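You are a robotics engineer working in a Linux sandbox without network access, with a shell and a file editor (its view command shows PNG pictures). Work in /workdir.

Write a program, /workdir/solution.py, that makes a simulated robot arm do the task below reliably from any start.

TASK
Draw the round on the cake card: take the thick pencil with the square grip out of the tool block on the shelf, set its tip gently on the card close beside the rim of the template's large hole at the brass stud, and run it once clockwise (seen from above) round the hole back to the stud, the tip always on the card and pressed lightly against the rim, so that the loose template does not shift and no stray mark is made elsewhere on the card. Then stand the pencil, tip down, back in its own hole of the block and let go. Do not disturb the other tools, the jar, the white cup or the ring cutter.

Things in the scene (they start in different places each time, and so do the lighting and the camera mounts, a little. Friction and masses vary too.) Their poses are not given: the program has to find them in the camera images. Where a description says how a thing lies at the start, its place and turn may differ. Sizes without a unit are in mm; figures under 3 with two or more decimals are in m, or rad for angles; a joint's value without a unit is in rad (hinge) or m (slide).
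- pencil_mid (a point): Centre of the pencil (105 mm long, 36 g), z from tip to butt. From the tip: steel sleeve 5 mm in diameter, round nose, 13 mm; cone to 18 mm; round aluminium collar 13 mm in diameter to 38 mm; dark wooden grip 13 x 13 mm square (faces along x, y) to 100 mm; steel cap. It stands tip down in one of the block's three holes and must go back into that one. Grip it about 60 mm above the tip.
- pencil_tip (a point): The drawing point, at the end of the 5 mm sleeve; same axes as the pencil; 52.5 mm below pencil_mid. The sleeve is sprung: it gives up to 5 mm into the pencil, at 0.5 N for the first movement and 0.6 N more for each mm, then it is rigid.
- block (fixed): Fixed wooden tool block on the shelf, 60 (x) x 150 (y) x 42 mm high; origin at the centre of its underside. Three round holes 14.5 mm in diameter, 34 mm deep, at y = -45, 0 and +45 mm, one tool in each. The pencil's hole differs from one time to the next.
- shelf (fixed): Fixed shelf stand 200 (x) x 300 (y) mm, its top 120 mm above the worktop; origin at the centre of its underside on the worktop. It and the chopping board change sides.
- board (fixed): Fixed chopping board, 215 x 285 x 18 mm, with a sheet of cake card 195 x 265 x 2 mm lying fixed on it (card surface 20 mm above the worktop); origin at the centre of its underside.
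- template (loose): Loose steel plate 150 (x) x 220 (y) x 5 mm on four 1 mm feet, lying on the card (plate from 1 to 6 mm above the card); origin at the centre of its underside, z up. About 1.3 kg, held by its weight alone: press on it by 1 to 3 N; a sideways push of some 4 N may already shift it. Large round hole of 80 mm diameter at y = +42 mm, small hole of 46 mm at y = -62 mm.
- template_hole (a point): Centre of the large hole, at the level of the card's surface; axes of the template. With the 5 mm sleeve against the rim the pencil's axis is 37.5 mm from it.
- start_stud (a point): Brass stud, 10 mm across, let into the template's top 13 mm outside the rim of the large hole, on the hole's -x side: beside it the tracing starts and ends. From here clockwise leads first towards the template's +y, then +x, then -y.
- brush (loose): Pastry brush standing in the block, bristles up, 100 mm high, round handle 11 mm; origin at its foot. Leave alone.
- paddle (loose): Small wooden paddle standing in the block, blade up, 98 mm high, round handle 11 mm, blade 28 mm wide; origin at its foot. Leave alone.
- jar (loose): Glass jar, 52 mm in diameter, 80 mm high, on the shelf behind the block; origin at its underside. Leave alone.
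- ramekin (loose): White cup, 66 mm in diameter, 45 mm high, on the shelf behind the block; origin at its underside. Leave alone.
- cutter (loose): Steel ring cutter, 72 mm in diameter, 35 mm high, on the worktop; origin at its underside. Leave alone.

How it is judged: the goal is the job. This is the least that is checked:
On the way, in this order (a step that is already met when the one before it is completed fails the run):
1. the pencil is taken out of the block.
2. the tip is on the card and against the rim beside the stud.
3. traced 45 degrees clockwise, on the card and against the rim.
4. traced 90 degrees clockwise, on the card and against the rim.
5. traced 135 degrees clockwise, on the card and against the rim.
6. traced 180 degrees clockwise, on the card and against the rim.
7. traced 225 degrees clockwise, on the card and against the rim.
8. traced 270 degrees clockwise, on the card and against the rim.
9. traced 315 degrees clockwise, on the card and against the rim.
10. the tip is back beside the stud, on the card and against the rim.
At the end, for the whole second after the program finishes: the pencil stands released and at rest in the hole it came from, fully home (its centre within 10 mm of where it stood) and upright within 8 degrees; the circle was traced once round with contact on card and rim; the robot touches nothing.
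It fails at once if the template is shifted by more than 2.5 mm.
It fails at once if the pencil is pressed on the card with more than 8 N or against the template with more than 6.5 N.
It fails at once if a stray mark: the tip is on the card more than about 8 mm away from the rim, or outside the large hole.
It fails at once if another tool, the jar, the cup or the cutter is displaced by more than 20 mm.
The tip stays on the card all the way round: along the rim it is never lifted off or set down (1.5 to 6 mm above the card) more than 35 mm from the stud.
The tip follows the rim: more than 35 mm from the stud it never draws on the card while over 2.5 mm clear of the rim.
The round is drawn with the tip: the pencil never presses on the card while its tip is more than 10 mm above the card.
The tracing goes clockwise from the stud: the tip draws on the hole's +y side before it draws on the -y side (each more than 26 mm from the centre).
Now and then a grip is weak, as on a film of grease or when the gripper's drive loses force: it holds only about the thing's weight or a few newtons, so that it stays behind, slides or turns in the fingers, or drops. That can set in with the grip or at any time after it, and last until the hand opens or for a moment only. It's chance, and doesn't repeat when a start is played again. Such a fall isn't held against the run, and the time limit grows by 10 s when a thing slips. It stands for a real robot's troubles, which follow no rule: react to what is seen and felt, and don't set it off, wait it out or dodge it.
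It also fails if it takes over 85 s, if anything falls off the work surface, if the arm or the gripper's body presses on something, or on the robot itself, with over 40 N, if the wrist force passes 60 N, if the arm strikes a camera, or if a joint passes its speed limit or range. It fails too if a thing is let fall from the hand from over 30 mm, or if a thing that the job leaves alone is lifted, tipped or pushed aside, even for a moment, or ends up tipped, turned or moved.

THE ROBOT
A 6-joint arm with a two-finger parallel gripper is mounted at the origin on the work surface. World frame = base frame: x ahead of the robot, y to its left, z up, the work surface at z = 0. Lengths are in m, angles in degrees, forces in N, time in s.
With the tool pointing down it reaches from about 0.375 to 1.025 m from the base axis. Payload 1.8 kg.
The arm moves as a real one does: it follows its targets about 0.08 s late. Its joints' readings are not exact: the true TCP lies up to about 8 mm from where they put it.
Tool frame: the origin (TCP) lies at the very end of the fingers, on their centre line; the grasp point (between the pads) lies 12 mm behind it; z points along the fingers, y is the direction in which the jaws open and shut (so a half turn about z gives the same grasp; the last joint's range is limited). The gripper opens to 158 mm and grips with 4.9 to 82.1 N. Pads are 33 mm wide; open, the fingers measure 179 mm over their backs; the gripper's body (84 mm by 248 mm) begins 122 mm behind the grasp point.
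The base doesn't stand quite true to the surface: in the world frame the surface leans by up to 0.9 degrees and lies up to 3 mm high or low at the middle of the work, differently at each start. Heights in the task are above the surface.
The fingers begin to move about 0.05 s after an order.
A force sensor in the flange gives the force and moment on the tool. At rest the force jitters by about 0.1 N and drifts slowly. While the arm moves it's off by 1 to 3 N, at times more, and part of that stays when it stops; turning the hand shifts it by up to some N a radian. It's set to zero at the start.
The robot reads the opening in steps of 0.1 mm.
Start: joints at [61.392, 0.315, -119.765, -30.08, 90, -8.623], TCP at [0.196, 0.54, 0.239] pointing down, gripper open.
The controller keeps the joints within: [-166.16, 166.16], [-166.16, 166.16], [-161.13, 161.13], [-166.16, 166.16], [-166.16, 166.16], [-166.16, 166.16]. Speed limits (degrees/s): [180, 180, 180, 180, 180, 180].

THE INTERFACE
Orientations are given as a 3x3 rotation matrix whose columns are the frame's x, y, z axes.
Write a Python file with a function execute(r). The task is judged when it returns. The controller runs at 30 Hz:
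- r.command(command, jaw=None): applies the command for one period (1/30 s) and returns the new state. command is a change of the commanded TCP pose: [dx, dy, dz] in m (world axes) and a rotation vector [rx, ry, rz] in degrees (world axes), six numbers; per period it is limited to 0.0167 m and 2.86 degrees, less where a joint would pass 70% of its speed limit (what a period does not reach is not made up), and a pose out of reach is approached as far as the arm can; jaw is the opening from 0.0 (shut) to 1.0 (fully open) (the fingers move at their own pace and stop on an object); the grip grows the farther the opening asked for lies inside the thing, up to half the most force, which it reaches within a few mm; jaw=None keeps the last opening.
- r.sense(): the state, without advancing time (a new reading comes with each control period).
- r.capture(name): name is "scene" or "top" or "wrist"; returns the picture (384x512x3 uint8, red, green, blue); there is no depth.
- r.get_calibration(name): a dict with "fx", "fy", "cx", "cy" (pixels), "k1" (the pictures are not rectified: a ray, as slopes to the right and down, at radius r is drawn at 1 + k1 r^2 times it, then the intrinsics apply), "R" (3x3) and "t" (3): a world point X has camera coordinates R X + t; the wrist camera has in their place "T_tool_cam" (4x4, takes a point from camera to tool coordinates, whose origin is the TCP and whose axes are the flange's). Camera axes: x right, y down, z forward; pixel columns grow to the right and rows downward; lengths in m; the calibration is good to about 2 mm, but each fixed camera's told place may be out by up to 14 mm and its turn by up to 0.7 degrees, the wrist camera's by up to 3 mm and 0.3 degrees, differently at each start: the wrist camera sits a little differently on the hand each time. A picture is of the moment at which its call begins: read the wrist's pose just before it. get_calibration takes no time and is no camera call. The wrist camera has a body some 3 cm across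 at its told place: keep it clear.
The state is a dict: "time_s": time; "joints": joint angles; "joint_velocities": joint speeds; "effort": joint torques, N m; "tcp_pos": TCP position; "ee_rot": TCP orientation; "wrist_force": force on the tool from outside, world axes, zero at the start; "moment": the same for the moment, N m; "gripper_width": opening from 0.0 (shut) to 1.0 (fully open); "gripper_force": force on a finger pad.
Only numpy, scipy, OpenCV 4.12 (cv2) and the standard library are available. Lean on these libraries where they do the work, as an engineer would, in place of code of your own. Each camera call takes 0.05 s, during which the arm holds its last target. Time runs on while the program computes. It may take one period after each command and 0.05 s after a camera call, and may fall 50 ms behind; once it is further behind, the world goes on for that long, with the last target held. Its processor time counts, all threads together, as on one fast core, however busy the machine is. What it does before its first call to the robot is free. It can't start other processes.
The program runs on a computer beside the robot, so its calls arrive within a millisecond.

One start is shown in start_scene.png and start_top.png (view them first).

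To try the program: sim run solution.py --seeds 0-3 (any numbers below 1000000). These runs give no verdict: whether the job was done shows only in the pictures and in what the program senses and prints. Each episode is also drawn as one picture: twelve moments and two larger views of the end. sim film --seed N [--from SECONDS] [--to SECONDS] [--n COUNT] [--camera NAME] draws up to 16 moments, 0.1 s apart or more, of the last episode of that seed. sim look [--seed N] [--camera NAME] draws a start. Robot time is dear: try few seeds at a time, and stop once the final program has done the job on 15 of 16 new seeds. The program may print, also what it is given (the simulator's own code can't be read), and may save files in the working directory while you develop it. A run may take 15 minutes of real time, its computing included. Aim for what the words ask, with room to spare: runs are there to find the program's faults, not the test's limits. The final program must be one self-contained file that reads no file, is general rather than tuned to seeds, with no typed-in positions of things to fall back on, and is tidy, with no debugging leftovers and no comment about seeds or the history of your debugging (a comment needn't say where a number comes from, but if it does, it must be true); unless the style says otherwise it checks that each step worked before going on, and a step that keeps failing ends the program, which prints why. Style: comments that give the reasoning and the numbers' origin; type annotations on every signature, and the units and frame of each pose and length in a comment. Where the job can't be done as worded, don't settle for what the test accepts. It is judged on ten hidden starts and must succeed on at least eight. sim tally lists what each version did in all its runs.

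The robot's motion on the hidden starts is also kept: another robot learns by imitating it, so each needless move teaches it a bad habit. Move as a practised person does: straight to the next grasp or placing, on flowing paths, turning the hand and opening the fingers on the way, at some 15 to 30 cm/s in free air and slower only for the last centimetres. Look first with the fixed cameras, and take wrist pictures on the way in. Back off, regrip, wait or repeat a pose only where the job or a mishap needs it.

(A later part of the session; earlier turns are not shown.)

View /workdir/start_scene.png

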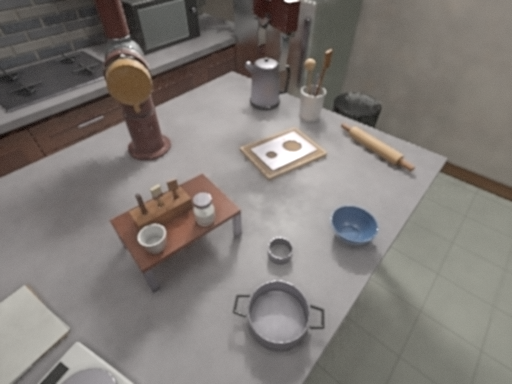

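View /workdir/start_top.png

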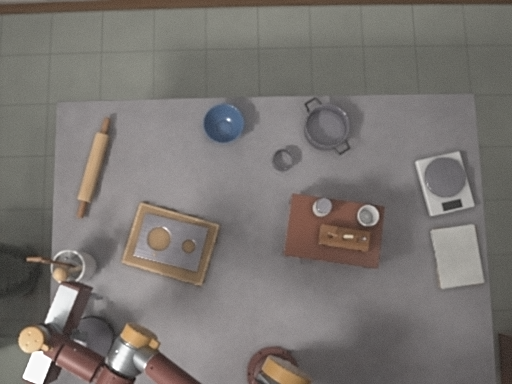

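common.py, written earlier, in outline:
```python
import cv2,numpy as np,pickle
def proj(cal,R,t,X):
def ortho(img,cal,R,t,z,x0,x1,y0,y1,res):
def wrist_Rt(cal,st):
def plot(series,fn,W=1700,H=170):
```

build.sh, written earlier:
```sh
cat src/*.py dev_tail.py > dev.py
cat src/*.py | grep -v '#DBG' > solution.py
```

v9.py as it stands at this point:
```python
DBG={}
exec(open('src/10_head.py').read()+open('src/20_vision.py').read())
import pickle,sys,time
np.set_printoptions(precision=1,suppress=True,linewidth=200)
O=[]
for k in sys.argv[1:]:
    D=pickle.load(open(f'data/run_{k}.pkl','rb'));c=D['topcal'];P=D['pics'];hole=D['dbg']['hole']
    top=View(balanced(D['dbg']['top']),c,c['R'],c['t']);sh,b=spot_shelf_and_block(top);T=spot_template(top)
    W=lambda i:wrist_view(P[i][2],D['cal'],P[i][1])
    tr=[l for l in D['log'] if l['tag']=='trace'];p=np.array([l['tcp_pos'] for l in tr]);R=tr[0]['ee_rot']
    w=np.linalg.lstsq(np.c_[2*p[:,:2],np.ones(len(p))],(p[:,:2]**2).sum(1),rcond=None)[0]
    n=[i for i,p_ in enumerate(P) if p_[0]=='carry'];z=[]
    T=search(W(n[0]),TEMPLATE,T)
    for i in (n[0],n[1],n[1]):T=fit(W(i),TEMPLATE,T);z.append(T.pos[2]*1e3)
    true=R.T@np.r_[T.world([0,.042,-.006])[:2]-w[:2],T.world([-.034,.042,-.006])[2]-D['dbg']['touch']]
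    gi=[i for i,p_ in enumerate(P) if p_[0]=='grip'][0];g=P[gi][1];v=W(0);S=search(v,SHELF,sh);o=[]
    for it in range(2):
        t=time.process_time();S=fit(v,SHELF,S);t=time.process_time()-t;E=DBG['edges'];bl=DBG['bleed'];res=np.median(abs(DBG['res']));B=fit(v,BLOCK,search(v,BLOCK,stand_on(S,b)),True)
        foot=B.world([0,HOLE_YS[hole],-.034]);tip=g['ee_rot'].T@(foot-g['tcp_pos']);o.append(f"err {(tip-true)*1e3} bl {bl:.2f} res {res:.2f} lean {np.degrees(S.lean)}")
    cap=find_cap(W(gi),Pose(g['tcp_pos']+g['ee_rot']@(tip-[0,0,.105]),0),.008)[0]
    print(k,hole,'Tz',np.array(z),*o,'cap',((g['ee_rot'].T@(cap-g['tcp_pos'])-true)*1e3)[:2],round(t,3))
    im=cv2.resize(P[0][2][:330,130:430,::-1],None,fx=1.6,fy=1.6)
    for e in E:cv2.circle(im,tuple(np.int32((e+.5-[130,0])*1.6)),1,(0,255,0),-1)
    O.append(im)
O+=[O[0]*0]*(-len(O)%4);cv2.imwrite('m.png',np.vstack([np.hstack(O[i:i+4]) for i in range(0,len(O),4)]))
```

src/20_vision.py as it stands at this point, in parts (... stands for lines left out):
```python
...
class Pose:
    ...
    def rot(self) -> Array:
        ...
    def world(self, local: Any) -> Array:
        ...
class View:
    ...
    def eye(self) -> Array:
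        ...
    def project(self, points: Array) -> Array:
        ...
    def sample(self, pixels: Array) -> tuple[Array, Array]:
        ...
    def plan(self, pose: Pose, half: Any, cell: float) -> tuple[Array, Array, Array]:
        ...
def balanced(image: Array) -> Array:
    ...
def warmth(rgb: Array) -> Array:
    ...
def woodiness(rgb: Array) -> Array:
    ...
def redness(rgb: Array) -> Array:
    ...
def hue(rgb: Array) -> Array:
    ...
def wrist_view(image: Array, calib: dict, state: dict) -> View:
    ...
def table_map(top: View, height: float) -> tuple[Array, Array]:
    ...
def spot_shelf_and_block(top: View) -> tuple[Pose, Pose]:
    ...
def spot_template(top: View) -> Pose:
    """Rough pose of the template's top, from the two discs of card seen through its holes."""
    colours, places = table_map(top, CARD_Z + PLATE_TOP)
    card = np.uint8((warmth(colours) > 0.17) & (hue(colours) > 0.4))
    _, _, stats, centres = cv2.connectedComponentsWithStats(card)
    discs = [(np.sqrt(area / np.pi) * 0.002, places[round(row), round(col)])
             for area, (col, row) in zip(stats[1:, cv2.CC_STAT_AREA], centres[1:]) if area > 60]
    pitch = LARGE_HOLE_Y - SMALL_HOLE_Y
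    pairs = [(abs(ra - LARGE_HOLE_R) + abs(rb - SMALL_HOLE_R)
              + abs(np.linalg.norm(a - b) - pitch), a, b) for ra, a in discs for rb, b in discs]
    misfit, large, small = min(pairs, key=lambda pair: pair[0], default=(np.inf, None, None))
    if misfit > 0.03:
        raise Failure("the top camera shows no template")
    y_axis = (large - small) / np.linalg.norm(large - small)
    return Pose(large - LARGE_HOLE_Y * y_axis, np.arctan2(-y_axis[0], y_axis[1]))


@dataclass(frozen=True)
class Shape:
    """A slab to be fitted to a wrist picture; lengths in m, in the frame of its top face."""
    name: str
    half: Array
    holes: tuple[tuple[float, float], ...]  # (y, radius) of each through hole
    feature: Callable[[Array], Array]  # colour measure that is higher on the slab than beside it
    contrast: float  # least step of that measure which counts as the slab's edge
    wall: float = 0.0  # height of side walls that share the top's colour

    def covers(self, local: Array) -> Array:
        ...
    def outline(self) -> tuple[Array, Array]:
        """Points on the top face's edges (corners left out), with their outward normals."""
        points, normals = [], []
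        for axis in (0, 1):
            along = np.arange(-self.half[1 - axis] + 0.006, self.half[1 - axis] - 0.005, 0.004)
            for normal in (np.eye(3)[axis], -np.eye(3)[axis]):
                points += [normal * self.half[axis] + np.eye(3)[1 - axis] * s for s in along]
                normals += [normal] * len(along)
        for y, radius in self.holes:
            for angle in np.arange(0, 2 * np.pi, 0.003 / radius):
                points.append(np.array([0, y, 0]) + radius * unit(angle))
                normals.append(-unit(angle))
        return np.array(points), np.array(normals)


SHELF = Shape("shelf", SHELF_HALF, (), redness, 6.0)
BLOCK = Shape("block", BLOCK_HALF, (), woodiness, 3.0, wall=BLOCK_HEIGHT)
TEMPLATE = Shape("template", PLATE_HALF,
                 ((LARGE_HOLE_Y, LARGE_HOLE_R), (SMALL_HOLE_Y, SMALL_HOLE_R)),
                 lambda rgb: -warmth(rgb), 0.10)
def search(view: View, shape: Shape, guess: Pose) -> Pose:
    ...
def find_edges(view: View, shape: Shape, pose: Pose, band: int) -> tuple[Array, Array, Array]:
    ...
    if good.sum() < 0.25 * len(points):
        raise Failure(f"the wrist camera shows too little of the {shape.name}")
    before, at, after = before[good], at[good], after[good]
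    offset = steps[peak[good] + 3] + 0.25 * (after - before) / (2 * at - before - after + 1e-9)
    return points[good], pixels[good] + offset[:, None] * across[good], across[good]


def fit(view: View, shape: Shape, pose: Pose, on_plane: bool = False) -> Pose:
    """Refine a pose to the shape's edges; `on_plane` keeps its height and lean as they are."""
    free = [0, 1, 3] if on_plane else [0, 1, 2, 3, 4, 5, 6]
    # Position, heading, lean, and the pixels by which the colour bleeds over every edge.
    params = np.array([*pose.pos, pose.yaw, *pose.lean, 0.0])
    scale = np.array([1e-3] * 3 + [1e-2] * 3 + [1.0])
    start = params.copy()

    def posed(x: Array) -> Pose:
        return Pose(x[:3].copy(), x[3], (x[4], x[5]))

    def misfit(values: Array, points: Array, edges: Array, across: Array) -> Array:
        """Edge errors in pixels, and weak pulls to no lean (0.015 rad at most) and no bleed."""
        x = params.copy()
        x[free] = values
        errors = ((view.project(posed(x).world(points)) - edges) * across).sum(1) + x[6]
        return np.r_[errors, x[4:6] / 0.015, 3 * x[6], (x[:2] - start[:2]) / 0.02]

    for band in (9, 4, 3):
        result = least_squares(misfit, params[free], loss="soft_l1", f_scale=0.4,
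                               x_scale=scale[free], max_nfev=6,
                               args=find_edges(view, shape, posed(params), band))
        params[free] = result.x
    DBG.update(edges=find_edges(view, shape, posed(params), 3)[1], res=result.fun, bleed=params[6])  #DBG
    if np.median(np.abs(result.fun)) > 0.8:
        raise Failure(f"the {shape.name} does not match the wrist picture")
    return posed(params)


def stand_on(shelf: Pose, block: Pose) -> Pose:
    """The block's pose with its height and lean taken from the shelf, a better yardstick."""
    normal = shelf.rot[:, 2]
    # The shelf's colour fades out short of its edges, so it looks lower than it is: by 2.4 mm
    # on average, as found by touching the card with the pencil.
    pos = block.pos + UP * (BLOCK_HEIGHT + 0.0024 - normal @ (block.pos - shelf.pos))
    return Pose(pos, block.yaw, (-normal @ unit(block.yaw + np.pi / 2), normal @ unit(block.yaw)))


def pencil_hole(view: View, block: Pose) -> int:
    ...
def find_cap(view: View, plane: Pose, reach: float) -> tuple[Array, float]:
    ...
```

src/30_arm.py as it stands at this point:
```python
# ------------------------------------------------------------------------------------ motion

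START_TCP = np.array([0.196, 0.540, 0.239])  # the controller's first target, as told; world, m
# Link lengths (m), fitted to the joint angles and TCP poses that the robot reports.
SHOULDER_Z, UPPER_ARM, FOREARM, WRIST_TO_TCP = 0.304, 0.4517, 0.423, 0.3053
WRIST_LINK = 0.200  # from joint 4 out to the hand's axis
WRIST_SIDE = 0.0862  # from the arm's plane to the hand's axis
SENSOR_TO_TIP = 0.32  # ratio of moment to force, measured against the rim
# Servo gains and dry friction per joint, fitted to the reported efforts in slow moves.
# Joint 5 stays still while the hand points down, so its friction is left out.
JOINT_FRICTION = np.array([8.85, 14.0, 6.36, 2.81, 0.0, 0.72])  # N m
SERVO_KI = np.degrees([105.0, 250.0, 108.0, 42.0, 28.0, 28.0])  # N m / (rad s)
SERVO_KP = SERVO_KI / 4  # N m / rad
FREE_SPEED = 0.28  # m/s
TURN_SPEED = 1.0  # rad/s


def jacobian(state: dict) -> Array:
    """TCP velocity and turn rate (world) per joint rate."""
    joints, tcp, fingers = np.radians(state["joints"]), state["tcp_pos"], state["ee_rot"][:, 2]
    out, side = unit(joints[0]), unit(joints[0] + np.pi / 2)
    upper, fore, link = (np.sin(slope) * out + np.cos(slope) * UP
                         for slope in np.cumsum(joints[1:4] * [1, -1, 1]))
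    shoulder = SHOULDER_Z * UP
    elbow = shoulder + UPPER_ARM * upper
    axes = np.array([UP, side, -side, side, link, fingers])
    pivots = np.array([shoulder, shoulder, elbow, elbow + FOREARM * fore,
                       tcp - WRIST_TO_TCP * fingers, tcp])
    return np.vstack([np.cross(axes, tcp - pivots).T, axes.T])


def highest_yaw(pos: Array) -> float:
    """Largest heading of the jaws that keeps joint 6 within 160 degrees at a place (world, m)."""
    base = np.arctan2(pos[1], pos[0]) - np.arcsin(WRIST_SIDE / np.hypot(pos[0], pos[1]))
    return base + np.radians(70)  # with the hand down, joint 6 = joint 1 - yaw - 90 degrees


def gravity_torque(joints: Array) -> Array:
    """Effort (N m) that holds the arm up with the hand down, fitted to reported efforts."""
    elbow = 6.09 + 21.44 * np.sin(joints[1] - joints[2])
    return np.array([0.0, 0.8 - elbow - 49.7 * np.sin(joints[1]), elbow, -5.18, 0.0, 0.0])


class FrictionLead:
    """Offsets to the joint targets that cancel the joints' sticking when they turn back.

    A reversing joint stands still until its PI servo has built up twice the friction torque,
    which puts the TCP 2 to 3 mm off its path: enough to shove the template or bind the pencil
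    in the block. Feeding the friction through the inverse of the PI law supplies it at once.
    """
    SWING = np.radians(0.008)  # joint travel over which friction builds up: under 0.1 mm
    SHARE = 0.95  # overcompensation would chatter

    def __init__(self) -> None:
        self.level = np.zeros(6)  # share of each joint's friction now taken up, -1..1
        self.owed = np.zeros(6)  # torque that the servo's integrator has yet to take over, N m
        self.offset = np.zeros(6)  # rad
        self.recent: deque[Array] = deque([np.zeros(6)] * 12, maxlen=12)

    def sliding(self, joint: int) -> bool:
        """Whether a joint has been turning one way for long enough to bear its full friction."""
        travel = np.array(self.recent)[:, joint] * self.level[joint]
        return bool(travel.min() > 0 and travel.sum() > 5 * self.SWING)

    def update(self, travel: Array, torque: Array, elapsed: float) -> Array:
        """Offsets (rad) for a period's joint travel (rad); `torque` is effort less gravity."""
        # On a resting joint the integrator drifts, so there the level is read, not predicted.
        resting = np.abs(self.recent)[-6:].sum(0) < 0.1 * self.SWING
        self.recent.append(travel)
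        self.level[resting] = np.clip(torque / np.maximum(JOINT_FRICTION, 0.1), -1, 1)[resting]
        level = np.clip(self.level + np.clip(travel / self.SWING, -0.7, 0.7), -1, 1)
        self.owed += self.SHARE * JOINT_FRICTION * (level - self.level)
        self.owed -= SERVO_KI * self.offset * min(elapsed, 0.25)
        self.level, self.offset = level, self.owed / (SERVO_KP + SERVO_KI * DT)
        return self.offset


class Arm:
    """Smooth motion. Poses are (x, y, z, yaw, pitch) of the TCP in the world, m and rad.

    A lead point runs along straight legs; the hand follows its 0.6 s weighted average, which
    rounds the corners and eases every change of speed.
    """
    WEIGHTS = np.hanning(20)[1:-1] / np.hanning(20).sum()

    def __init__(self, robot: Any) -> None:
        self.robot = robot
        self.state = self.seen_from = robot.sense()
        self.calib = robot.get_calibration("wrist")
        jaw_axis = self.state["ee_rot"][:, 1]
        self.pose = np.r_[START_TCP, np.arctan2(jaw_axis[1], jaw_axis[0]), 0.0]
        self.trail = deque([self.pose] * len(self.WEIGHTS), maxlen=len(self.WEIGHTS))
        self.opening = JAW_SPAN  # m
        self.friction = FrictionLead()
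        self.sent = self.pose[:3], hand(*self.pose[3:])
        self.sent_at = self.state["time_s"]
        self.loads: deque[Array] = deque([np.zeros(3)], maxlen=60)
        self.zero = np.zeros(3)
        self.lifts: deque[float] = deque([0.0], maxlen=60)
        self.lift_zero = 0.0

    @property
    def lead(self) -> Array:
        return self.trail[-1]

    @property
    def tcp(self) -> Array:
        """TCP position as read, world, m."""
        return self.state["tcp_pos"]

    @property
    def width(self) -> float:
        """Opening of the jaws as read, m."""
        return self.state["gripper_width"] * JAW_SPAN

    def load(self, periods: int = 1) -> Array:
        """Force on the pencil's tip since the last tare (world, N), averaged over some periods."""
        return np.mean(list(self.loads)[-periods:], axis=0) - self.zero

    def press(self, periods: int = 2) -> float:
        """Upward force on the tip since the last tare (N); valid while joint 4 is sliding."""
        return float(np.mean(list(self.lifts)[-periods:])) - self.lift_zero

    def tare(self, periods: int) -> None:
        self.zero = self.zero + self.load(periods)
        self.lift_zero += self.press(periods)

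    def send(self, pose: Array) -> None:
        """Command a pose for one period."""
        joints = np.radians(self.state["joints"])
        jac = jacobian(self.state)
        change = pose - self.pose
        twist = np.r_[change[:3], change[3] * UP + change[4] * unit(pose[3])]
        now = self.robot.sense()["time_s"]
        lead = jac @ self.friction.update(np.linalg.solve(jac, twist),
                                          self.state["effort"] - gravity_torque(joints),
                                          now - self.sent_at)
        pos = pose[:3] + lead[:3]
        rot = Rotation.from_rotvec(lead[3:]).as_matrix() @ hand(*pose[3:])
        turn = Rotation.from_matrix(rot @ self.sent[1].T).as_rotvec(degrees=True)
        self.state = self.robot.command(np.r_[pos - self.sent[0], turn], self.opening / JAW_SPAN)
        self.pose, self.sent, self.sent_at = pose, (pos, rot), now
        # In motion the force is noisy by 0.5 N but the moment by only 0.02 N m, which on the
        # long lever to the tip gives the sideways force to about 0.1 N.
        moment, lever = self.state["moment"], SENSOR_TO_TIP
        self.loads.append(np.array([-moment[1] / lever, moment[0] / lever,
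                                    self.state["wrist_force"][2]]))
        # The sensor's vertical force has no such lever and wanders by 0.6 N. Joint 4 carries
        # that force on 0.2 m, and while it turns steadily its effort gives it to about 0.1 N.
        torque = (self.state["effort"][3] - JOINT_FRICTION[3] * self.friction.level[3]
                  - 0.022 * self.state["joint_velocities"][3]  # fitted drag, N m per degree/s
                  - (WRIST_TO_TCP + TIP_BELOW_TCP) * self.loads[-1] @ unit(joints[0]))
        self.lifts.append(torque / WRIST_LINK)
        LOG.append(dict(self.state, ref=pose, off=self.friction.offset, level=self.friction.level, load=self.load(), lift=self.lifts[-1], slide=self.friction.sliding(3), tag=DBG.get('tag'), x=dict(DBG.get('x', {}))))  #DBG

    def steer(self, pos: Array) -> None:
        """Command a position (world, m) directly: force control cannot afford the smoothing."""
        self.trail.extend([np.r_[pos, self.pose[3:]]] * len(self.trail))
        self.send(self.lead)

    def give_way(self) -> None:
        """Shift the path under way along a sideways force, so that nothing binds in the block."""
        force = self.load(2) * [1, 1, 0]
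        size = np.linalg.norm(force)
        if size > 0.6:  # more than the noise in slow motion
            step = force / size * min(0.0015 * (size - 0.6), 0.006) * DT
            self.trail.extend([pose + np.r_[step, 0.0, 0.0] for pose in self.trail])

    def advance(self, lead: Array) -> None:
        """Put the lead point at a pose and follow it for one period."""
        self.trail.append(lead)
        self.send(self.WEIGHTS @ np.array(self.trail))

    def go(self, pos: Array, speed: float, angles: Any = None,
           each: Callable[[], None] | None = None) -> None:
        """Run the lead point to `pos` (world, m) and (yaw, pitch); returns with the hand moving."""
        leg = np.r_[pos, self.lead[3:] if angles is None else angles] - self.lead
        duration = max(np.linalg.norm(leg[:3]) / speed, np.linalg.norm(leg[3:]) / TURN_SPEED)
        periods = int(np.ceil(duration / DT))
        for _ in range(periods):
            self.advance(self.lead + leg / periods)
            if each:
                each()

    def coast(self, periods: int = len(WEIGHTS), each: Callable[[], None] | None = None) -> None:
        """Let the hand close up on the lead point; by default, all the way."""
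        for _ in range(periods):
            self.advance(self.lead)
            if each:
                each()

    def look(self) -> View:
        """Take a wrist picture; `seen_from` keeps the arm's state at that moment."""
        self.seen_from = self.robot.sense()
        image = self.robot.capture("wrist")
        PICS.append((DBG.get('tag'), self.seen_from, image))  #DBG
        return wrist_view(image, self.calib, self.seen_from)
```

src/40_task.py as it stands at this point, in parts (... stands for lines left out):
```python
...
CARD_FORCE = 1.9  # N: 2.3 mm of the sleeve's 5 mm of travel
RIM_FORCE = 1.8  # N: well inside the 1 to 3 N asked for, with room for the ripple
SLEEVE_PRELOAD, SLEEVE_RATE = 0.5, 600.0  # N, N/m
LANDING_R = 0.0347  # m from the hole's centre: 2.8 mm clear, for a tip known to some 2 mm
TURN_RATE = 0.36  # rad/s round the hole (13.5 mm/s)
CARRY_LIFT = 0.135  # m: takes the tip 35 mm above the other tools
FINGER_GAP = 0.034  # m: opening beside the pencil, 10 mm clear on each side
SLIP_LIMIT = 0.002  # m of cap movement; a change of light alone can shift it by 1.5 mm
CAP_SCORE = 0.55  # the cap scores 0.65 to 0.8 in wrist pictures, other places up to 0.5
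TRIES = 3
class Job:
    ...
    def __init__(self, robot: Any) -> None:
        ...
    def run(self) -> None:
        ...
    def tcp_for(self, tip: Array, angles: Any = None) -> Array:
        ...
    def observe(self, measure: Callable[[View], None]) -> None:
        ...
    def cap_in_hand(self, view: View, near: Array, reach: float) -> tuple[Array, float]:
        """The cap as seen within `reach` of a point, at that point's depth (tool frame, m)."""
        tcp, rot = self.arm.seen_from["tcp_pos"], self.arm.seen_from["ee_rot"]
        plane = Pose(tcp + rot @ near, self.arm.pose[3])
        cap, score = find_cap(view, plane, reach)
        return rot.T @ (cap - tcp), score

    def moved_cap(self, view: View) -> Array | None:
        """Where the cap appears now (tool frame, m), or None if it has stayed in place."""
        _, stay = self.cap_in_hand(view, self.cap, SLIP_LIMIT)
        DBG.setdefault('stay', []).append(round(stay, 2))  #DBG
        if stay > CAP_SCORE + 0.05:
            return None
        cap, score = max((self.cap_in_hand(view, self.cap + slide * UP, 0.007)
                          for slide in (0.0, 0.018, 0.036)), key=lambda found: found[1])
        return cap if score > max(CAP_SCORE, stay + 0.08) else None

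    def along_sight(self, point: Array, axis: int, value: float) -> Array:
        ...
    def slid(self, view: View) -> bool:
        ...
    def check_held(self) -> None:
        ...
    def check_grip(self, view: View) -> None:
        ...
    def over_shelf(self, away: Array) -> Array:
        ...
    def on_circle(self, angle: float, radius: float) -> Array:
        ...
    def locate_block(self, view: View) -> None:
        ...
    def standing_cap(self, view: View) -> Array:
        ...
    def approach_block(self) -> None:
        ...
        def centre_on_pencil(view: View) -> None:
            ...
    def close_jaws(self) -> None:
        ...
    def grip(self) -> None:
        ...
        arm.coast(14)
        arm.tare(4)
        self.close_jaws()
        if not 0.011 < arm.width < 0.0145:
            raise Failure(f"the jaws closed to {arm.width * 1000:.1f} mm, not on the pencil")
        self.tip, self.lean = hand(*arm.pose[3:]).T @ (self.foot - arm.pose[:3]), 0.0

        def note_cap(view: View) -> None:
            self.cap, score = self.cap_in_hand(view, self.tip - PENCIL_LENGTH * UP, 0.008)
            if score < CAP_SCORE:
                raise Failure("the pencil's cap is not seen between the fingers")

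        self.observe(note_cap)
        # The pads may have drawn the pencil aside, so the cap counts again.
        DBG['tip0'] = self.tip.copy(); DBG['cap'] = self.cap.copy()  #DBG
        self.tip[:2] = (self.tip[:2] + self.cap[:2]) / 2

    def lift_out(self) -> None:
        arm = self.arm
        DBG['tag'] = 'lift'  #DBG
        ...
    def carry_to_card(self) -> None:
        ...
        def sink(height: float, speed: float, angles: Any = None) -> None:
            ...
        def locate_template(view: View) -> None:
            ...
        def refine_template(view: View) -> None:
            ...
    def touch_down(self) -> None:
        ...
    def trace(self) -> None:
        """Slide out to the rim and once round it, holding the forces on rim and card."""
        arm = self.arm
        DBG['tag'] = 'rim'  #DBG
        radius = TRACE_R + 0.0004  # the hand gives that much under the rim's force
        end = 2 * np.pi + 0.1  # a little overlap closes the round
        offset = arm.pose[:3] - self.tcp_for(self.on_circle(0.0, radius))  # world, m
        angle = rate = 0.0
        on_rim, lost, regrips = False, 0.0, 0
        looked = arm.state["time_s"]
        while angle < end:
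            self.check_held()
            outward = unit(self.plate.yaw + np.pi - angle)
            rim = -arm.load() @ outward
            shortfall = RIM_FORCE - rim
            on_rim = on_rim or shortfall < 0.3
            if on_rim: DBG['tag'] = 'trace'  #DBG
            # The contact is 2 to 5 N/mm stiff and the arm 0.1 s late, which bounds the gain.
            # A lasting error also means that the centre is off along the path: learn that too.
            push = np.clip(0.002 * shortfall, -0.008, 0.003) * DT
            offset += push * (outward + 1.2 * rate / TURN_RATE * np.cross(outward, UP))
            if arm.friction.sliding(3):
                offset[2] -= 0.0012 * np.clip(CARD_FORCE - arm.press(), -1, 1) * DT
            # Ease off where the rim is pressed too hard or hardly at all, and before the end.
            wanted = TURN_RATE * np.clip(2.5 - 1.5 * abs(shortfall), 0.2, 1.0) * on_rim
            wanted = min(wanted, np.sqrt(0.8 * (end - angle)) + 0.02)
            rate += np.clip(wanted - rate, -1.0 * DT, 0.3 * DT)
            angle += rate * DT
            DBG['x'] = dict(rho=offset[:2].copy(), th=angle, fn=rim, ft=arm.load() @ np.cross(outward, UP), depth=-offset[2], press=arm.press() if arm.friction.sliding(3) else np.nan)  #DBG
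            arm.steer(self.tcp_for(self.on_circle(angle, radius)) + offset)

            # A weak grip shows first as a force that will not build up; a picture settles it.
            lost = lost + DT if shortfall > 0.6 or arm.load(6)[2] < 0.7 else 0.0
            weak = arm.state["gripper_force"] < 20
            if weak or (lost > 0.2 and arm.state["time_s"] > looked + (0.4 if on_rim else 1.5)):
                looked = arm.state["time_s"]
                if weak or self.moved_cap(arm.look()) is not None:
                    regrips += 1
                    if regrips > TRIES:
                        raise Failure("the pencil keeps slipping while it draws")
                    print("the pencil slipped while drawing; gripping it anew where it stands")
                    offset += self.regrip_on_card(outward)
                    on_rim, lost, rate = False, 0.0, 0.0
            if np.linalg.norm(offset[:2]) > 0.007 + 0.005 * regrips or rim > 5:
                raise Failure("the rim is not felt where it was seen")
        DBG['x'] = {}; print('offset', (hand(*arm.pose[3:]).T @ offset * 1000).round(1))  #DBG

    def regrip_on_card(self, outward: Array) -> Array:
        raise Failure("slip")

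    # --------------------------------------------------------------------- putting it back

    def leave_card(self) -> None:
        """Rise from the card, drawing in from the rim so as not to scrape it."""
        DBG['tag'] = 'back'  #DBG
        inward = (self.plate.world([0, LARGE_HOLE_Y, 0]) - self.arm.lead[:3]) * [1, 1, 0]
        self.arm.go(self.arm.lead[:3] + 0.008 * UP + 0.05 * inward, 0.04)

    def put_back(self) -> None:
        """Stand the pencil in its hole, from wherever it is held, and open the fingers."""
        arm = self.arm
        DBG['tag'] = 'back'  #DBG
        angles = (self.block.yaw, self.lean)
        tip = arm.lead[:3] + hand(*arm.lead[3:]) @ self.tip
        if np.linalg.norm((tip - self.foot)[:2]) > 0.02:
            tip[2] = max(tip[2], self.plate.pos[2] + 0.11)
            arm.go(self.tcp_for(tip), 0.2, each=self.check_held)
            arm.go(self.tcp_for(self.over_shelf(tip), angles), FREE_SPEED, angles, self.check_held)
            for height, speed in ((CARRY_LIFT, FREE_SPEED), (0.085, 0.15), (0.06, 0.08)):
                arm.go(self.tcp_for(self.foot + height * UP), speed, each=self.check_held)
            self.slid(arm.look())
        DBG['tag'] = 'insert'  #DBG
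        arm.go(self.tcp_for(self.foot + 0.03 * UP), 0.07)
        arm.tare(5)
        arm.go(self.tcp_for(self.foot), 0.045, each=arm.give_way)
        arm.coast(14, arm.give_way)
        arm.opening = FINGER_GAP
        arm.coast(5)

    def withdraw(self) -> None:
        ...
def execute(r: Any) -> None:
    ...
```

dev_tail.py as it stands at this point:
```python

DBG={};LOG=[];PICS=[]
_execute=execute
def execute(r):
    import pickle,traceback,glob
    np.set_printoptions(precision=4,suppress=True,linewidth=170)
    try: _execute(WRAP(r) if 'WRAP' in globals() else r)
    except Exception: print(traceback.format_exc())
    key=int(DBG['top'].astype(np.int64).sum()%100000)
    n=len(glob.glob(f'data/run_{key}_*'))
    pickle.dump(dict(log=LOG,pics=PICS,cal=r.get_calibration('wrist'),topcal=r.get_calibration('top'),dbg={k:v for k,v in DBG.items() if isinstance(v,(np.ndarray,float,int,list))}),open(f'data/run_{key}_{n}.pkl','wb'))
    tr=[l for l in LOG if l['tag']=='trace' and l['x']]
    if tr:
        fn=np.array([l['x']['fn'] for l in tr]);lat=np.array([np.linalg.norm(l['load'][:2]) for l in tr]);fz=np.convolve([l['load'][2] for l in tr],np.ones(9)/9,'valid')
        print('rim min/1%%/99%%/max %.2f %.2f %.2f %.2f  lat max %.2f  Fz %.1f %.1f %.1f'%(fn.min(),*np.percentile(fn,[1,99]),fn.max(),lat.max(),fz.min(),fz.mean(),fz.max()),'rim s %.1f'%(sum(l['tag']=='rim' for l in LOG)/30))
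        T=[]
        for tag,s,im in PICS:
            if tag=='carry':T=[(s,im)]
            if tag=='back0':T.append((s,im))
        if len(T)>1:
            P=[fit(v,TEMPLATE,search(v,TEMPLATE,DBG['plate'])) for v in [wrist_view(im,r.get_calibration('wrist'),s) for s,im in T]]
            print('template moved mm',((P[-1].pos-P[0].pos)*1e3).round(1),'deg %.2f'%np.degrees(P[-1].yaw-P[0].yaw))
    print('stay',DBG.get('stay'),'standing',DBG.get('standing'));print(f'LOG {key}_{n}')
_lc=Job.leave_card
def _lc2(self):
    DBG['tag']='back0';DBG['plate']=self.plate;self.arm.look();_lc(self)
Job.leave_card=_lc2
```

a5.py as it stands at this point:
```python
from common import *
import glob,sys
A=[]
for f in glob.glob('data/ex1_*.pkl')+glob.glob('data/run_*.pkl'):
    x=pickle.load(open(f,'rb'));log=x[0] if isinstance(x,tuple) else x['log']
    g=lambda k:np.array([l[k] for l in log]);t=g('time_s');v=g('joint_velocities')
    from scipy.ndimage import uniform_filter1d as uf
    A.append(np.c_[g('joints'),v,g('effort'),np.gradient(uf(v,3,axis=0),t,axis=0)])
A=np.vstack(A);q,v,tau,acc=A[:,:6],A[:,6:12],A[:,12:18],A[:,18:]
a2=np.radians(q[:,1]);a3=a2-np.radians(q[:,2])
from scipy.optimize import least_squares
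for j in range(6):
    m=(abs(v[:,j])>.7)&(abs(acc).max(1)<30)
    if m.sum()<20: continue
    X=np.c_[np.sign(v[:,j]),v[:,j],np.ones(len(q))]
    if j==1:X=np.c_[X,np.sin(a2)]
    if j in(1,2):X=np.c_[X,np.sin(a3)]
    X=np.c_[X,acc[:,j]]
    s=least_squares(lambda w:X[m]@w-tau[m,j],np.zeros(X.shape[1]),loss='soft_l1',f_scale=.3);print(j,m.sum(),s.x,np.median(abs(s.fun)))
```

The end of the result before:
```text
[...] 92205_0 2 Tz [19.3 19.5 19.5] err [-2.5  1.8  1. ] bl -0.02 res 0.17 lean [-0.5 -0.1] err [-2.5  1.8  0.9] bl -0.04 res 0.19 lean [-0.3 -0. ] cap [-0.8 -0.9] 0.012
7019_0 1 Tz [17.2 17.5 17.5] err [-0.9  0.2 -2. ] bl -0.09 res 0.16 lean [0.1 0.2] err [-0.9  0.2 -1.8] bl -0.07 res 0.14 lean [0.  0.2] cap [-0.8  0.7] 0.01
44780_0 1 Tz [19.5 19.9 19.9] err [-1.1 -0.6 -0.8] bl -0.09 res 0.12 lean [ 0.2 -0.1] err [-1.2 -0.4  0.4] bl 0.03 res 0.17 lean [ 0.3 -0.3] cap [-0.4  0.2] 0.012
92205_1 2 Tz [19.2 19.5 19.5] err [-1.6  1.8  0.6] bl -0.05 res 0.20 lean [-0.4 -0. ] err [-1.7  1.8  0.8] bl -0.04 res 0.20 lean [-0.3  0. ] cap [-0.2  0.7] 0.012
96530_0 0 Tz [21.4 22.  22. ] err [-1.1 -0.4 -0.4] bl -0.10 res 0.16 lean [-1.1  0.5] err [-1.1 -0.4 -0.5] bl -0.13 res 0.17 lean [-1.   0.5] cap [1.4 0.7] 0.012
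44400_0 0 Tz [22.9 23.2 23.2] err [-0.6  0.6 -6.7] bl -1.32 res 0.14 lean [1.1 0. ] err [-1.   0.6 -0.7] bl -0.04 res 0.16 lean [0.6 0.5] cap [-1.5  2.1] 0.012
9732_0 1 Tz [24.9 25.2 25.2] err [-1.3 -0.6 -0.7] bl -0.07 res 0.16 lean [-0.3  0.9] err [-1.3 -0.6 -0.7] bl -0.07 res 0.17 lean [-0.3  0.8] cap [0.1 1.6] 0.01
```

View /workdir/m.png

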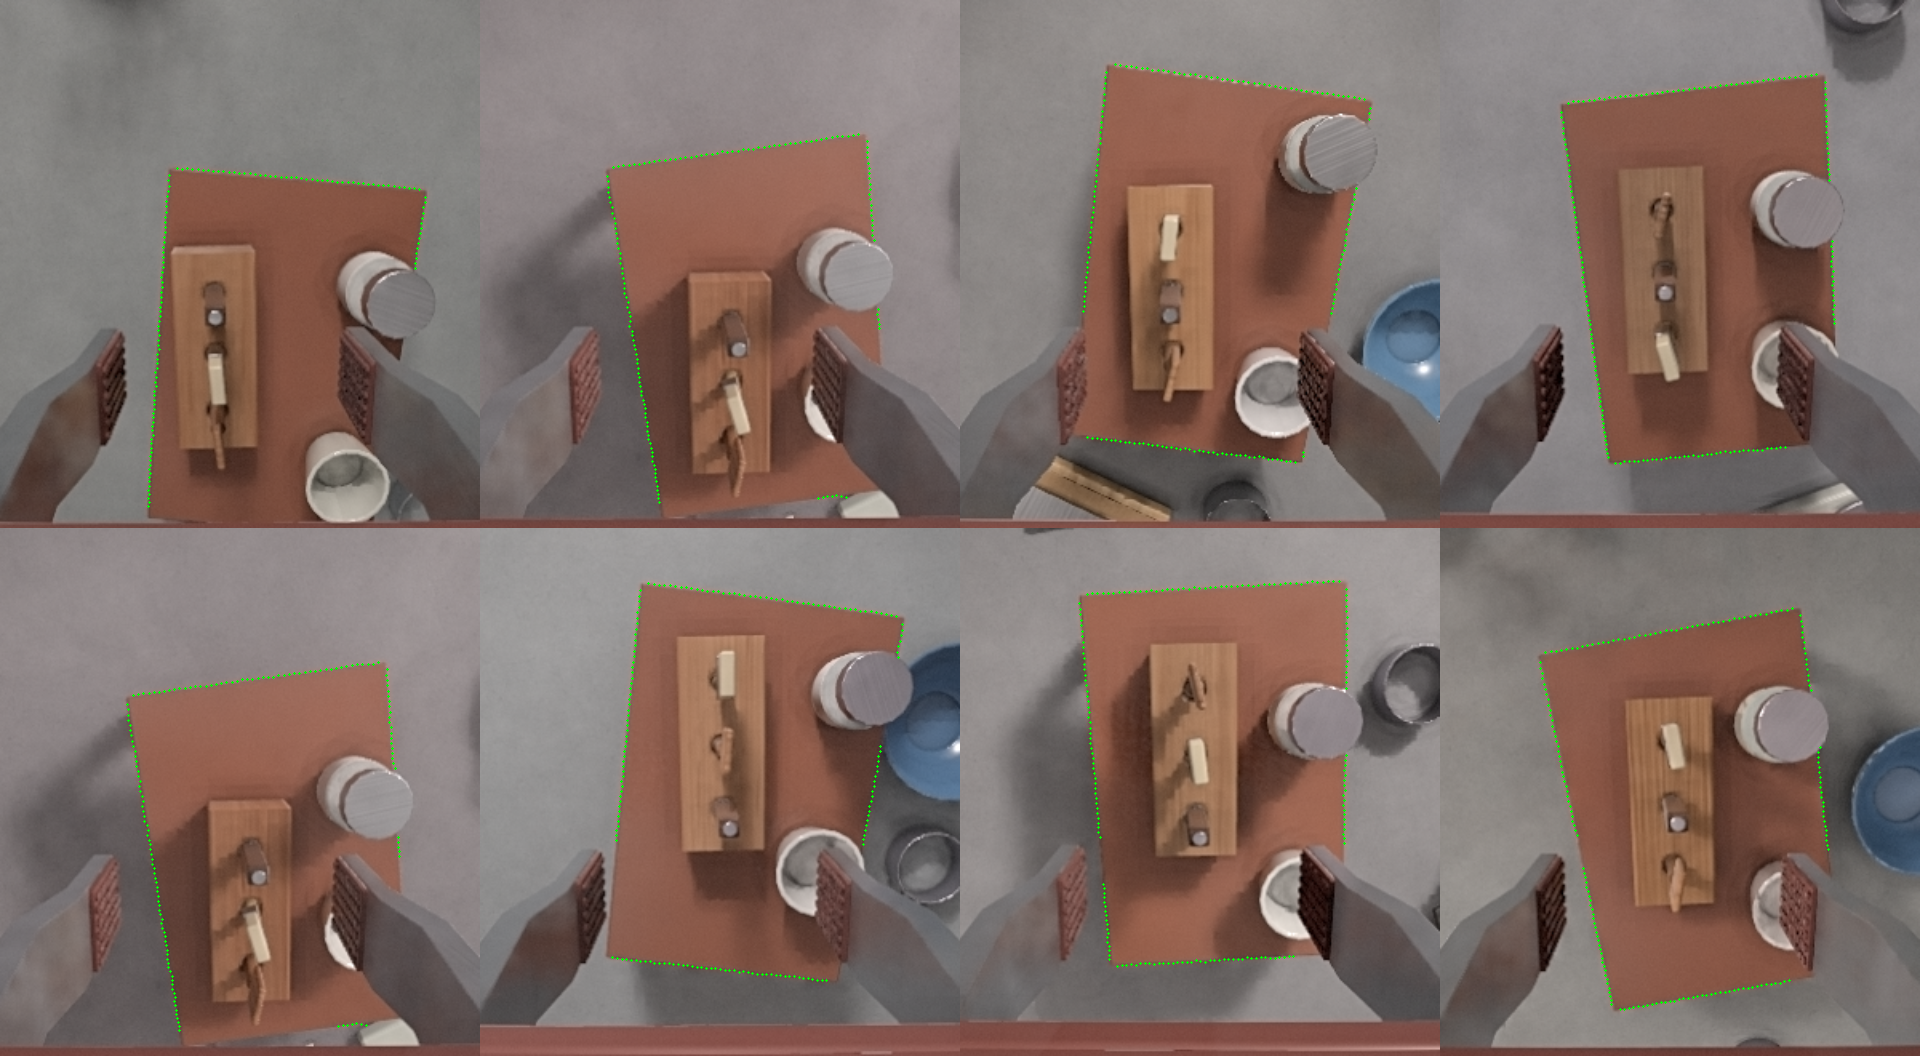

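```bash
cd /workdir; python3 - <<'E'
s=open('src/20_vision.py').read()
a=s.index('def fit(');b=s.index('def stand_on')
s=s[:a]+'''def fit(view: View, shape: Shape, pose: Pose, on_plane: bool = False) -> Pose:
    """Refine a pose to the shape's edges; `on_plane` keeps its height and lean as they are."""
    free = [0, 1, 3] if on_plane else [0, 1, 2, 3, 4, 5]
    params = np.array([*pose.pos, pose.yaw, *pose.lean])

    def posed(x: Array) -> Pose:
        return Pose(x[:3].copy(), x[3], (x[4], x[5]))

    def misfit(values: Array, points: Array, edges: Array, across: Array) -> Array:
        """Edge errors in pixels, with weak pulls to the first guess and to the level."""
        x = params.copy()
        x[free] = values
        errors = ((view.project(posed(x).world(points)) - edges) * across).sum(1) + shape.bleed
        return np.r_[errors, (x[:2] - pose.pos[:2]) / 0.02, x[4:] / 0.015]

    for band in (9, 5, 3):
        result = least_squares(misfit, params[free], loss="soft_l1", f_scale=0.4, x_scale="jac",
                               ftol=1e-3, max_nfev=25,
                               args=find_edges(view, shape, posed(params), band))
        params[free] = result.x
    DBG.update(edges=find_edges(view, shape, posed(params), 3)[1], res=result.fun, bleed=result.nfev)  #DBG
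    if np.median(np.abs(result.fun)) > 0.8:
        raise Failure(f"the {shape.name} does not match the wrist picture")
    return posed(params)


'''+s[b:]
s=s.replace("share the top's colour\n","share the top's colour\n    bleed: float = 0.0  # pixels by which its colour spreads over its edges in wrist pictures\n").replace("-warmth(rgb), 0.10)","-warmth(rgb), 0.10, bleed=0.38)")
open('src/20_vision.py','w').write(s)
s=open('src/30_arm.py').read()
s=s.replace('''        self.zero = self.zero + self.load(periods)
''','''        """Zero the forces on the last periods; the sensor's noisy vertical takes a full second."""
        self.zero = self.zero + np.r_[self.load(periods)[:2], self.load(30)[2]]
''')
open('src/30_arm.py','w').write(s)
s=open('src/40_task.py').read()
s=s.replace('''        DBG['x'] = {}; print('offset', (hand(*arm.pose[3:]).T @ offset * 1000).round(1))  #DBG

    def regrip_on_card(self, outward: Array) -> Array:
        raise Failure("slip")
''','''        DBG['x'] = {}; print('offset', (hand(*arm.pose[3:]).T @ offset * 1000).round(1))  #DBG
        cap = self.moved_cap(arm.look())
        if regrips or cap is not None:
            # The pencil sits differently now, and the offset learnt on the rim tells how.
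            squeeze = (CARD_FORCE - SLEEVE_PRELOAD) / SLEEVE_RATE
            self.tip = self.tip - hand(*arm.pose[3:]).T @ (offset + squeeze * UP)
            self.cap = self.along_sight(self.cap if cap is None else cap, 2,
                                        self.tip[2] - PENCIL_LENGTH)
            self.lean = float(np.arcsin((self.cap[0] - self.tip[0]) / PENCIL_LENGTH))
            print('refit', self.tip, self.cap, np.degrees(self.lean))  #DBG

    def regrip_on_card(self, outward: Array) -> Array:
        """Grip anew without lifting the tip; returns how far the hand has moved (world, m).

        With the spring and the rim unloaded first, the pencil simply stands on its tip for the
        tenth of a second that the jaws are open.
        """
        arm = self.arm
        DBG['tag'] = 'regrip'  #DBG
        start, force = arm.pose[:3], arm.load(6)
        eased = (start + np.clip((force[2] - SLEEVE_PRELOAD) / SLEEVE_RATE, 0.0, 0.002) * UP
                 + np.clip(force @ outward, -2.0, 0.0) / 2500 * outward)  # 2.5 N/mm on the rim
        for share in np.minimum(np.arange(1, 9) / 5, 1.0):
            arm.steer(start + share * (eased - start))
        arm.opening = arm.width + 0.004
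        arm.coast(3)
        arm.opening = 0.0
        arm.coast(7)
        self.check_held()
        arm.go(eased - (CARD_FORCE - SLEEVE_PRELOAD) / SLEEVE_RATE * UP, 0.02)
        arm.coast()
        self.observe(lambda view: self.note_cap(view, self.cap, 0.014))
        return arm.pose[:3] - start
''')
s=s.replace('''
        def note_cap(view: View) -> None:
            self.cap, score = self.cap_in_hand(view, self.tip - PENCIL_LENGTH * UP, 0.008)
            if score < CAP_SCORE:
                raise Failure("the pencil's cap is not seen between the fingers")

        self.observe(note_cap)
''','''        self.observe(lambda view: self.note_cap(view, self.tip - PENCIL_LENGTH * UP, 0.008))
''')
s=s.replace('''    def moved_cap(''','''    def note_cap(self, view: View, near: Array, reach: float) -> None:
        """Take the cap's present place (tool frame, m) as the one to watch for slips."""
        cap, score = self.cap_in_hand(view, near, reach)
        if score < CAP_SCORE:
            raise Failure("the pencil's cap is not seen between the fingers")
        self.cap = cap

    def moved_cap(''')
s=s.replace('''        DBG['tag'] = 'insert'  #DBG
        arm.go(self.tcp_for(self.foot + 0.03 * UP), 0.07)
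        arm.tare(5)
        arm.go(self.tcp_for(self.foot), 0.045, each=arm.give_way)
        arm.coast(14, arm.give_way)
        arm.opening = FINGER_GAP
        arm.coast(5)
''','''            arm.go(self.tcp_for(self.foot + 0.035 * UP), 0.06, each=self.check_held)
            arm.tare(6)
        DBG['tag'] = 'insert'  #DBG
        # Only across the pads can a slip have moved the tip, so that is the way to feel along.
        for aside in (0.0, 0.005, -0.005, 0.010, -0.010):
            foot = self.foot + aside * hand(*angles)[:, 0]
            if aside:
                arm.go(arm.lead[:3] + 0.010 * UP, 0.05)
                arm.go(self.tcp_for(foot + 0.044 * UP), 0.03)
            if self.insert(foot):
                arm.opening = FINGER_GAP
                arm.coast(5)
                return
        raise Failure("the pencil does not go into its hole")

    def insert(self, foot: Array) -> bool:
        """Lower the tip to `foot` (world, m); False if it is stopped short on the block."""
        arm = self.arm
        floor = self.tcp_for(foot)
        arm.go(np.r_[floor[:2], min(arm.lead[2], floor[2] + 0.035)], 0.04)
        while arm.pose[2] > floor[2] + 0.0003:
            self.check_held()
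            arm.advance(arm.lead - min(0.04 * DT, arm.lead[2] - floor[2]) * np.eye(5)[2])
            arm.give_way()
            if arm.load(2)[2] > 5:  # more than the sleeve's spring can bear, 3.5 N
                arm.steer(np.r_[arm.pose[:2], arm.tcp[2] + 0.001])
                break
        return bool(arm.pose[2] < floor[2] + 0.012)  # from there the hole guides it home
''')
open('src/40_task.py','w').write(s)
E
python3 v9.py 81232_2 92205_0 7019_0 44780_0 92205_1 96530_0 44400_0 9732_0; sed -i "s/DBG\['tag'\]='back0';DBG\['plate'\]=self.plate;self.arm.look();_lc(self)/DBG['plate']=self.plate;PICS[-1]=('back0',)+PICS[-1][1:];_lc(self)/" dev_tail.py; sh build.sh; sim run dev.py --seeds 7-12 2>&1 | grep -v drawn
```

```text
81232_2 2 Tz [21.5 21.7 21.7] err [-1.6  0.5  1.6] bl 3.00 res 0.15 lean [-0.1 -0. ] err [-1.6  0.5  1.5] bl 2.00 res 0.17 lean [-0.1 -0. ] cap [1.  1.9] 0.006
92205_0 2 Tz [19.2 19.4 19.4] err [-2.6  1.8  1. ] bl 3.00 res 0.17 lean [-0.3 -0. ] err [-2.6  1.8  1. ] bl 4.00 res 0.18 lean [-0.3 -0. ] cap [-1. -1.] 0.01
7019_0 1 Tz [16.1 17.  17. ] err [-0.9  0.1 -2.1] bl 3.00 res 0.15 lean [-0.   0.2] err [-0.9  0.1 -2.1] bl 3.00 res 0.15 lean [-0.   0.2] cap [-0.8  0.6] 0.014
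44780_0 1 Tz [18.7 19.6 19.6] err [-1.1 -0.5  0. ] bl 3.00 res 0.18 lean [ 0.3 -0.3] err [-1.1 -0.5  0. ] bl 2.00 res 0.18 lean [ 0.3 -0.3] cap [-0.3  0.1] 0.011
92205_1 2 Tz [19.1 19.4 19.4] err [-1.8  1.8  0.9] bl 4.00 res 0.20 lean [-0.3  0. ] err [-1.8  1.8  0.9] bl 4.00 res 0.19 lean [-0.3  0. ] cap [-0.3  0.7] 0.01
96530_0 0 Tz [21.4 22.1 22.1] err [-1.1 -0.3  0.2] bl 3.00 res 0.16 lean [-1.1  0.6] err [-1.1 -0.3  0.2] bl 3.00 res 0.17 lean [-1.1  0.6] cap [1.1 0.8] 0.008
44400_0 0 Tz [21.1 22.4 22.4] err [-0.8  0.4 -1.4] bl 3.00 res 0.15 lean [0.5 0.6] err [-0.8  0.4 -1.4] bl 2.00 res 0.14 lean [0.5 0.6] cap [-1.3  1.9] 0.008
9732_0 1 Tz [24.9 25.3 25.3] err [-1.4 -0.6 -0.2] bl 3.00 res 0.15 lean [-0.3  0.9] err [-1.4 -0.5 -0.2] bl 3.00 res 0.17 lean [-0.3  0.9] cap [0.  1.6] 0.009
seed 7: ran (42.08 s, 0.75 s of it while the program computed)
  peaks (forces smoothed over 0.04 s; joint_speed as a share of its limit): {'wrist_N': 3.52, 'joint_speed': 0.23}
  printed:
    touch err mm -0.4
    offset [-1.7 -0.1  2.2]
    rim min/1%/99%/max 0.63 0.94 2.66 2.77  lat max 3.09  Fz 0.8 1.7 2.6 rim s 1.7
    template moved mm [-0.   0.4  0.2] deg 0.08
    stay [0.76, 0.75, 0.75, 0.75, 0.75, 0.75, 0.75] standing [[0.05, 0.75, 0.74], [0.63, -1.8, 0.72]]
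    LOG 1994_0
seed 8: ran (39.28 s, 0.45 s of it while the program computed)
  peaks (forces smoothed over 0.04 s; joint_speed as a share of its limit): {'wrist_N': 3.18, 'joint_speed': 0.25}
  printed:
    touch err mm -1.2
    offset [0.5 0.2 2.1]
    rim min/1%/99%/max 0.90 1.20 2.48 2.58  lat max 2.82  Fz 0.9 1.5 2.1 rim s 1.4
    template moved mm [-0.1  0.3  0.5] deg -0.06
    stay [0.76, 0.79, 0.79, 0.78, 0.76] standing [[0.09, 2.51, 0.75], [2.76, -0.12, 0.75]]
    LOG 36219_0
seed 9: ran (41.53 s, 0.9 s of it while the program computed)
  peaks (forces smoothed over 0.04 s; joint_speed as a share of its limit): {'wrist_N': 3.83, 'joint_speed': 0.21}
  printed:
    touch err mm -0.9
    offset [0.1 0.6 2.1]
    rim min/1%/99%/max 0.69 1.07 2.52 2.60  lat max 2.82  Fz 1.0 1.8 3.0 rim s 1.3
    template moved mm [-0.2  0.1  0.6] deg 0.00
    stay [0.74, 0.71, 0.71, 0.72, 0.74] standing [[0.84, 0.73, 0.74], [-3.71, 0.17, 0.74]]
    LOG 22092_0
seed 10: ran (39.62 s, 0.52 s of it while the program computed)
  peaks (forces smoothed over 0.04 s; joint_speed as a share of its limit): {'wrist_N': 3.36, 'joint_speed': 0.2}
  printed:
    touch err mm -0.8
    offset [-0.4  0.2  1.8]
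    rim min/1%/99%/max 0.80 1.09 2.38 2.73  lat max 2.94  Fz 1.1 1.7 2.6 rim s 1.4
    template moved mm [0.1 0.3 0.2] deg 0.01
    stay [0.73, 0.76, 0.76, 0.73, 0.73] standing [[1.43, 1.1, 0.71], [-3.01, 0.05, 0.71]]
    LOG 28906_0
seed 11: ran (39.73 s, 0.6 s of it while the program computed)
  peaks (forces smoothed over 0.04 s; joint_speed as a share of its limit): {'wrist_N': 3.31, 'joint_speed': 0.23}
  printed:
    touch err mm 0.2
    offset [0.9 0.  2.3]
    rim min/1%/99%/max 0.75 1.09 2.52 2.58  lat max 2.84  Fz 0.7 1.6 2.7 rim s 1.8
    template moved mm [-0.1  0.3  0.9] deg -0.01
    stay [0.76, 0.76, 0.76, 0.76, 0.76, 0.77, 0.75] standing [[-1.19, 1.18, 0.73], [1.09, 1.75, 0.73]]
    LOG 81729_0
seed 12: ran (42.08 s, 0.54 s of it while the program computed)
  peaks (forces smoothed over 0.04 s; joint_speed as a share of its limit): {'wrist_N': 3.08, 'joint_speed': 0.24}
  printed:
    touch err mm -0.3
    offset [-0.7  0.7  2.1]
    rim min/1%/99%/max 0.69 0.86 2.42 2.50  lat max 2.69  Fz 1.1 1.8 2.7 rim s 1.3
    template moved mm [ 0.   0.2 -0.5] deg 0.04
    stay [0.77, 0.77, 0.77, 0.8, 0.75] standing [[-0.34, 0.97, 0.74], [2.54, 2.49, 0.75]]
    LOG 95615_0
6 run
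```

```bash
cd /workdir; python3 -c "
from common import *
import glob
for f in sorted(glob.glob('data/run_*')):
    L=[l for l in pickle.load(open(f,'rb'))['log'] if l['tag'] in('lift','carry','down','rim','trace','back')]
    print(f[9:-4],round(min(l['gripper_force'] for l in L),1),end='; ')
L=[l for l in pickle.load(open('data/run_95615_0.pkl','rb'))['log'] if l['tag']=='grip'][-17:]
print([(round(l['gripper_width']*158,1),round(l['gripper_force'],1)) for l in L])"
cat > inj.py <<'E'

class WRAP:
    """Development only: from DELAY s into phase TAG hold the jaws at LOOSE, for DUR s or until the program opens them."""
    def __init__(s,r): s.r=r;s.t0=None;s.done=False;s.on=False
    def __getattr__(s,k): return getattr(s.r,k)
    def command(s,c,jaw=None):
        t=s.r.sense()['time_s']
        if DBG.get('tag')==TAG and s.t0 is None: s.t0=t+DELAY
        if s.t0 is not None and t>=s.t0 and not s.done:
            if not s.on: print('inject at',round(t,2))
            s.on=True
            if jaw*.158>.0135 and t>s.t0+.1 or t>s.t0+DUR: s.done=True;s.on=False
            else: jaw=LOOSE/.158
        st=s.r.command(c,jaw)
        if s.on or (s.done and t<s.t0+DUR+.3 and DUR<5):
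            DBG.setdefault('gf',[]).append(round(st['gripper_force'],1));st=dict(st,gripper_force=41.)
        return st
E
cat > inj.sh <<'E'
# seed tag delay loose dur
(cat dev.py; echo "TAG,DELAY,LOOSE,DUR='$2',$3,$4,$5"; cat inj.py) > devi.py; sim run devi.py --seeds $1
E
sed -i "s/^    print('stay'/    print('gf',DBG.get('gf',[])[:20]) if 'gf' in DBG else 0\n&/" dev_tail.py; sh build.sh
sh inj.sh 8 lift 0 0.0135 99; sh inj.sh 8 trace 2 0.01275 99
```

```text
1994_0 41.0; 22092_0 40.6; 28906_0 40.9; 36219_0 41.0; 44400_0 40.7; 44780_0 41.0; 7019_0 40.7; 81232_0 41.0; 81232_1 41.0; 81232_2 40.9; 81729_0 40.6; 92205_0 40.6; 92205_1 41.0; 95615_0 41.0; 96530_0 41.0; 9732_0 40.7; [(34.0, 0.0), (34.0, 0.0), (32.8, 0.0), (28.3, 0.0), (23.9, 0.0), (20.3, 0.0), (17.8, 0.0), (16.1, 0.0), (14.8, 0.0), (13.6, 0.0), (12.8, 40.4), (12.8, 41.0), (12.8, 41.0), (12.8, 41.0), (12.8, 41.0), (12.8, 41.0), (12.8, 41.0)]
seed 8: ran (42.78 s, 0.47 s of it while the program computed)
  peaks (forces smoothed over 0.04 s; joint_speed as a share of its limit): {'wrist_N': 3.11, 'joint_speed': 0.25}
  printed:
    inject at 4.98
    slid [0.     0.     0.0105] 5.5833
    the pencil is slipping; standing it in its hole for a new grip
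    touch err mm -1.7
    offset [ 0.4 -0.3  1.9]
    done: the round is drawn and the pencil is back in its hole
    rim min/1%/99%/max 0.94 1.13 2.49 2.53  lat max 2.79  Fz 1.4 2.0 2.5 rim s 1.7
    template moved mm [-0.   0.4  0.8] deg 0.06
    gf [41.0, 7.2, 0.0, 0.0, 0.0, 0.0, 0.0, 0.0, 0.0, 0.0, 0.0, 0.0, 0.0, 0.0, 0.0, 0.0, 0.0, 0.0, 0.0, 0.0]
    stay [0.31, 0.78, 0.78, 0.78, 0.78, 0.77, 0.78] standing [[0.33, 2.48, 0.75], [-1.77, -0.01, 0.76]]
    LOG 36219_1
seed 8 drawn, picture: /workdir/pics/film_31_8.png
1 run
seed 8: ran (39.23 s, 0.36 s of it while the program computed)
  peaks (forces smoothed over 0.04 s; joint_speed as a share of its limit): {'wrist_N': 3.07, 'joint_speed': 0.25}
  printed:
    touch err mm -1.1
    inject at 14.76
    offset [ 0.6 -0.1  2.1]
    done: the round is drawn and the pencil is back in its hole
    rim min/1%/99%/max 1.14 1.22 2.30 2.34  lat max 2.64  Fz 0.8 1.5 2.2 rim s 1.5
    template moved mm [-0.1  0.3  0.5] deg -0.04
    gf [41.0, 41.0, 20.8, 9.9, 8.9, 8.7, 8.7, 8.8, 8.7, 8.7, 8.7, 8.7, 8.7, 8.7, 8.7, 8.7, 8.7, 8.7, 8.7, 8.7]
    stay [0.77, 0.79, 0.79, 0.78, 0.78] standing [[0.27, 1.98, 0.75], [-3.2, 2.45, 0.76]]
    LOG 36219_2
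seed 8 drawn, picture: /workdir/pics/film_32_8.png
1 run
```

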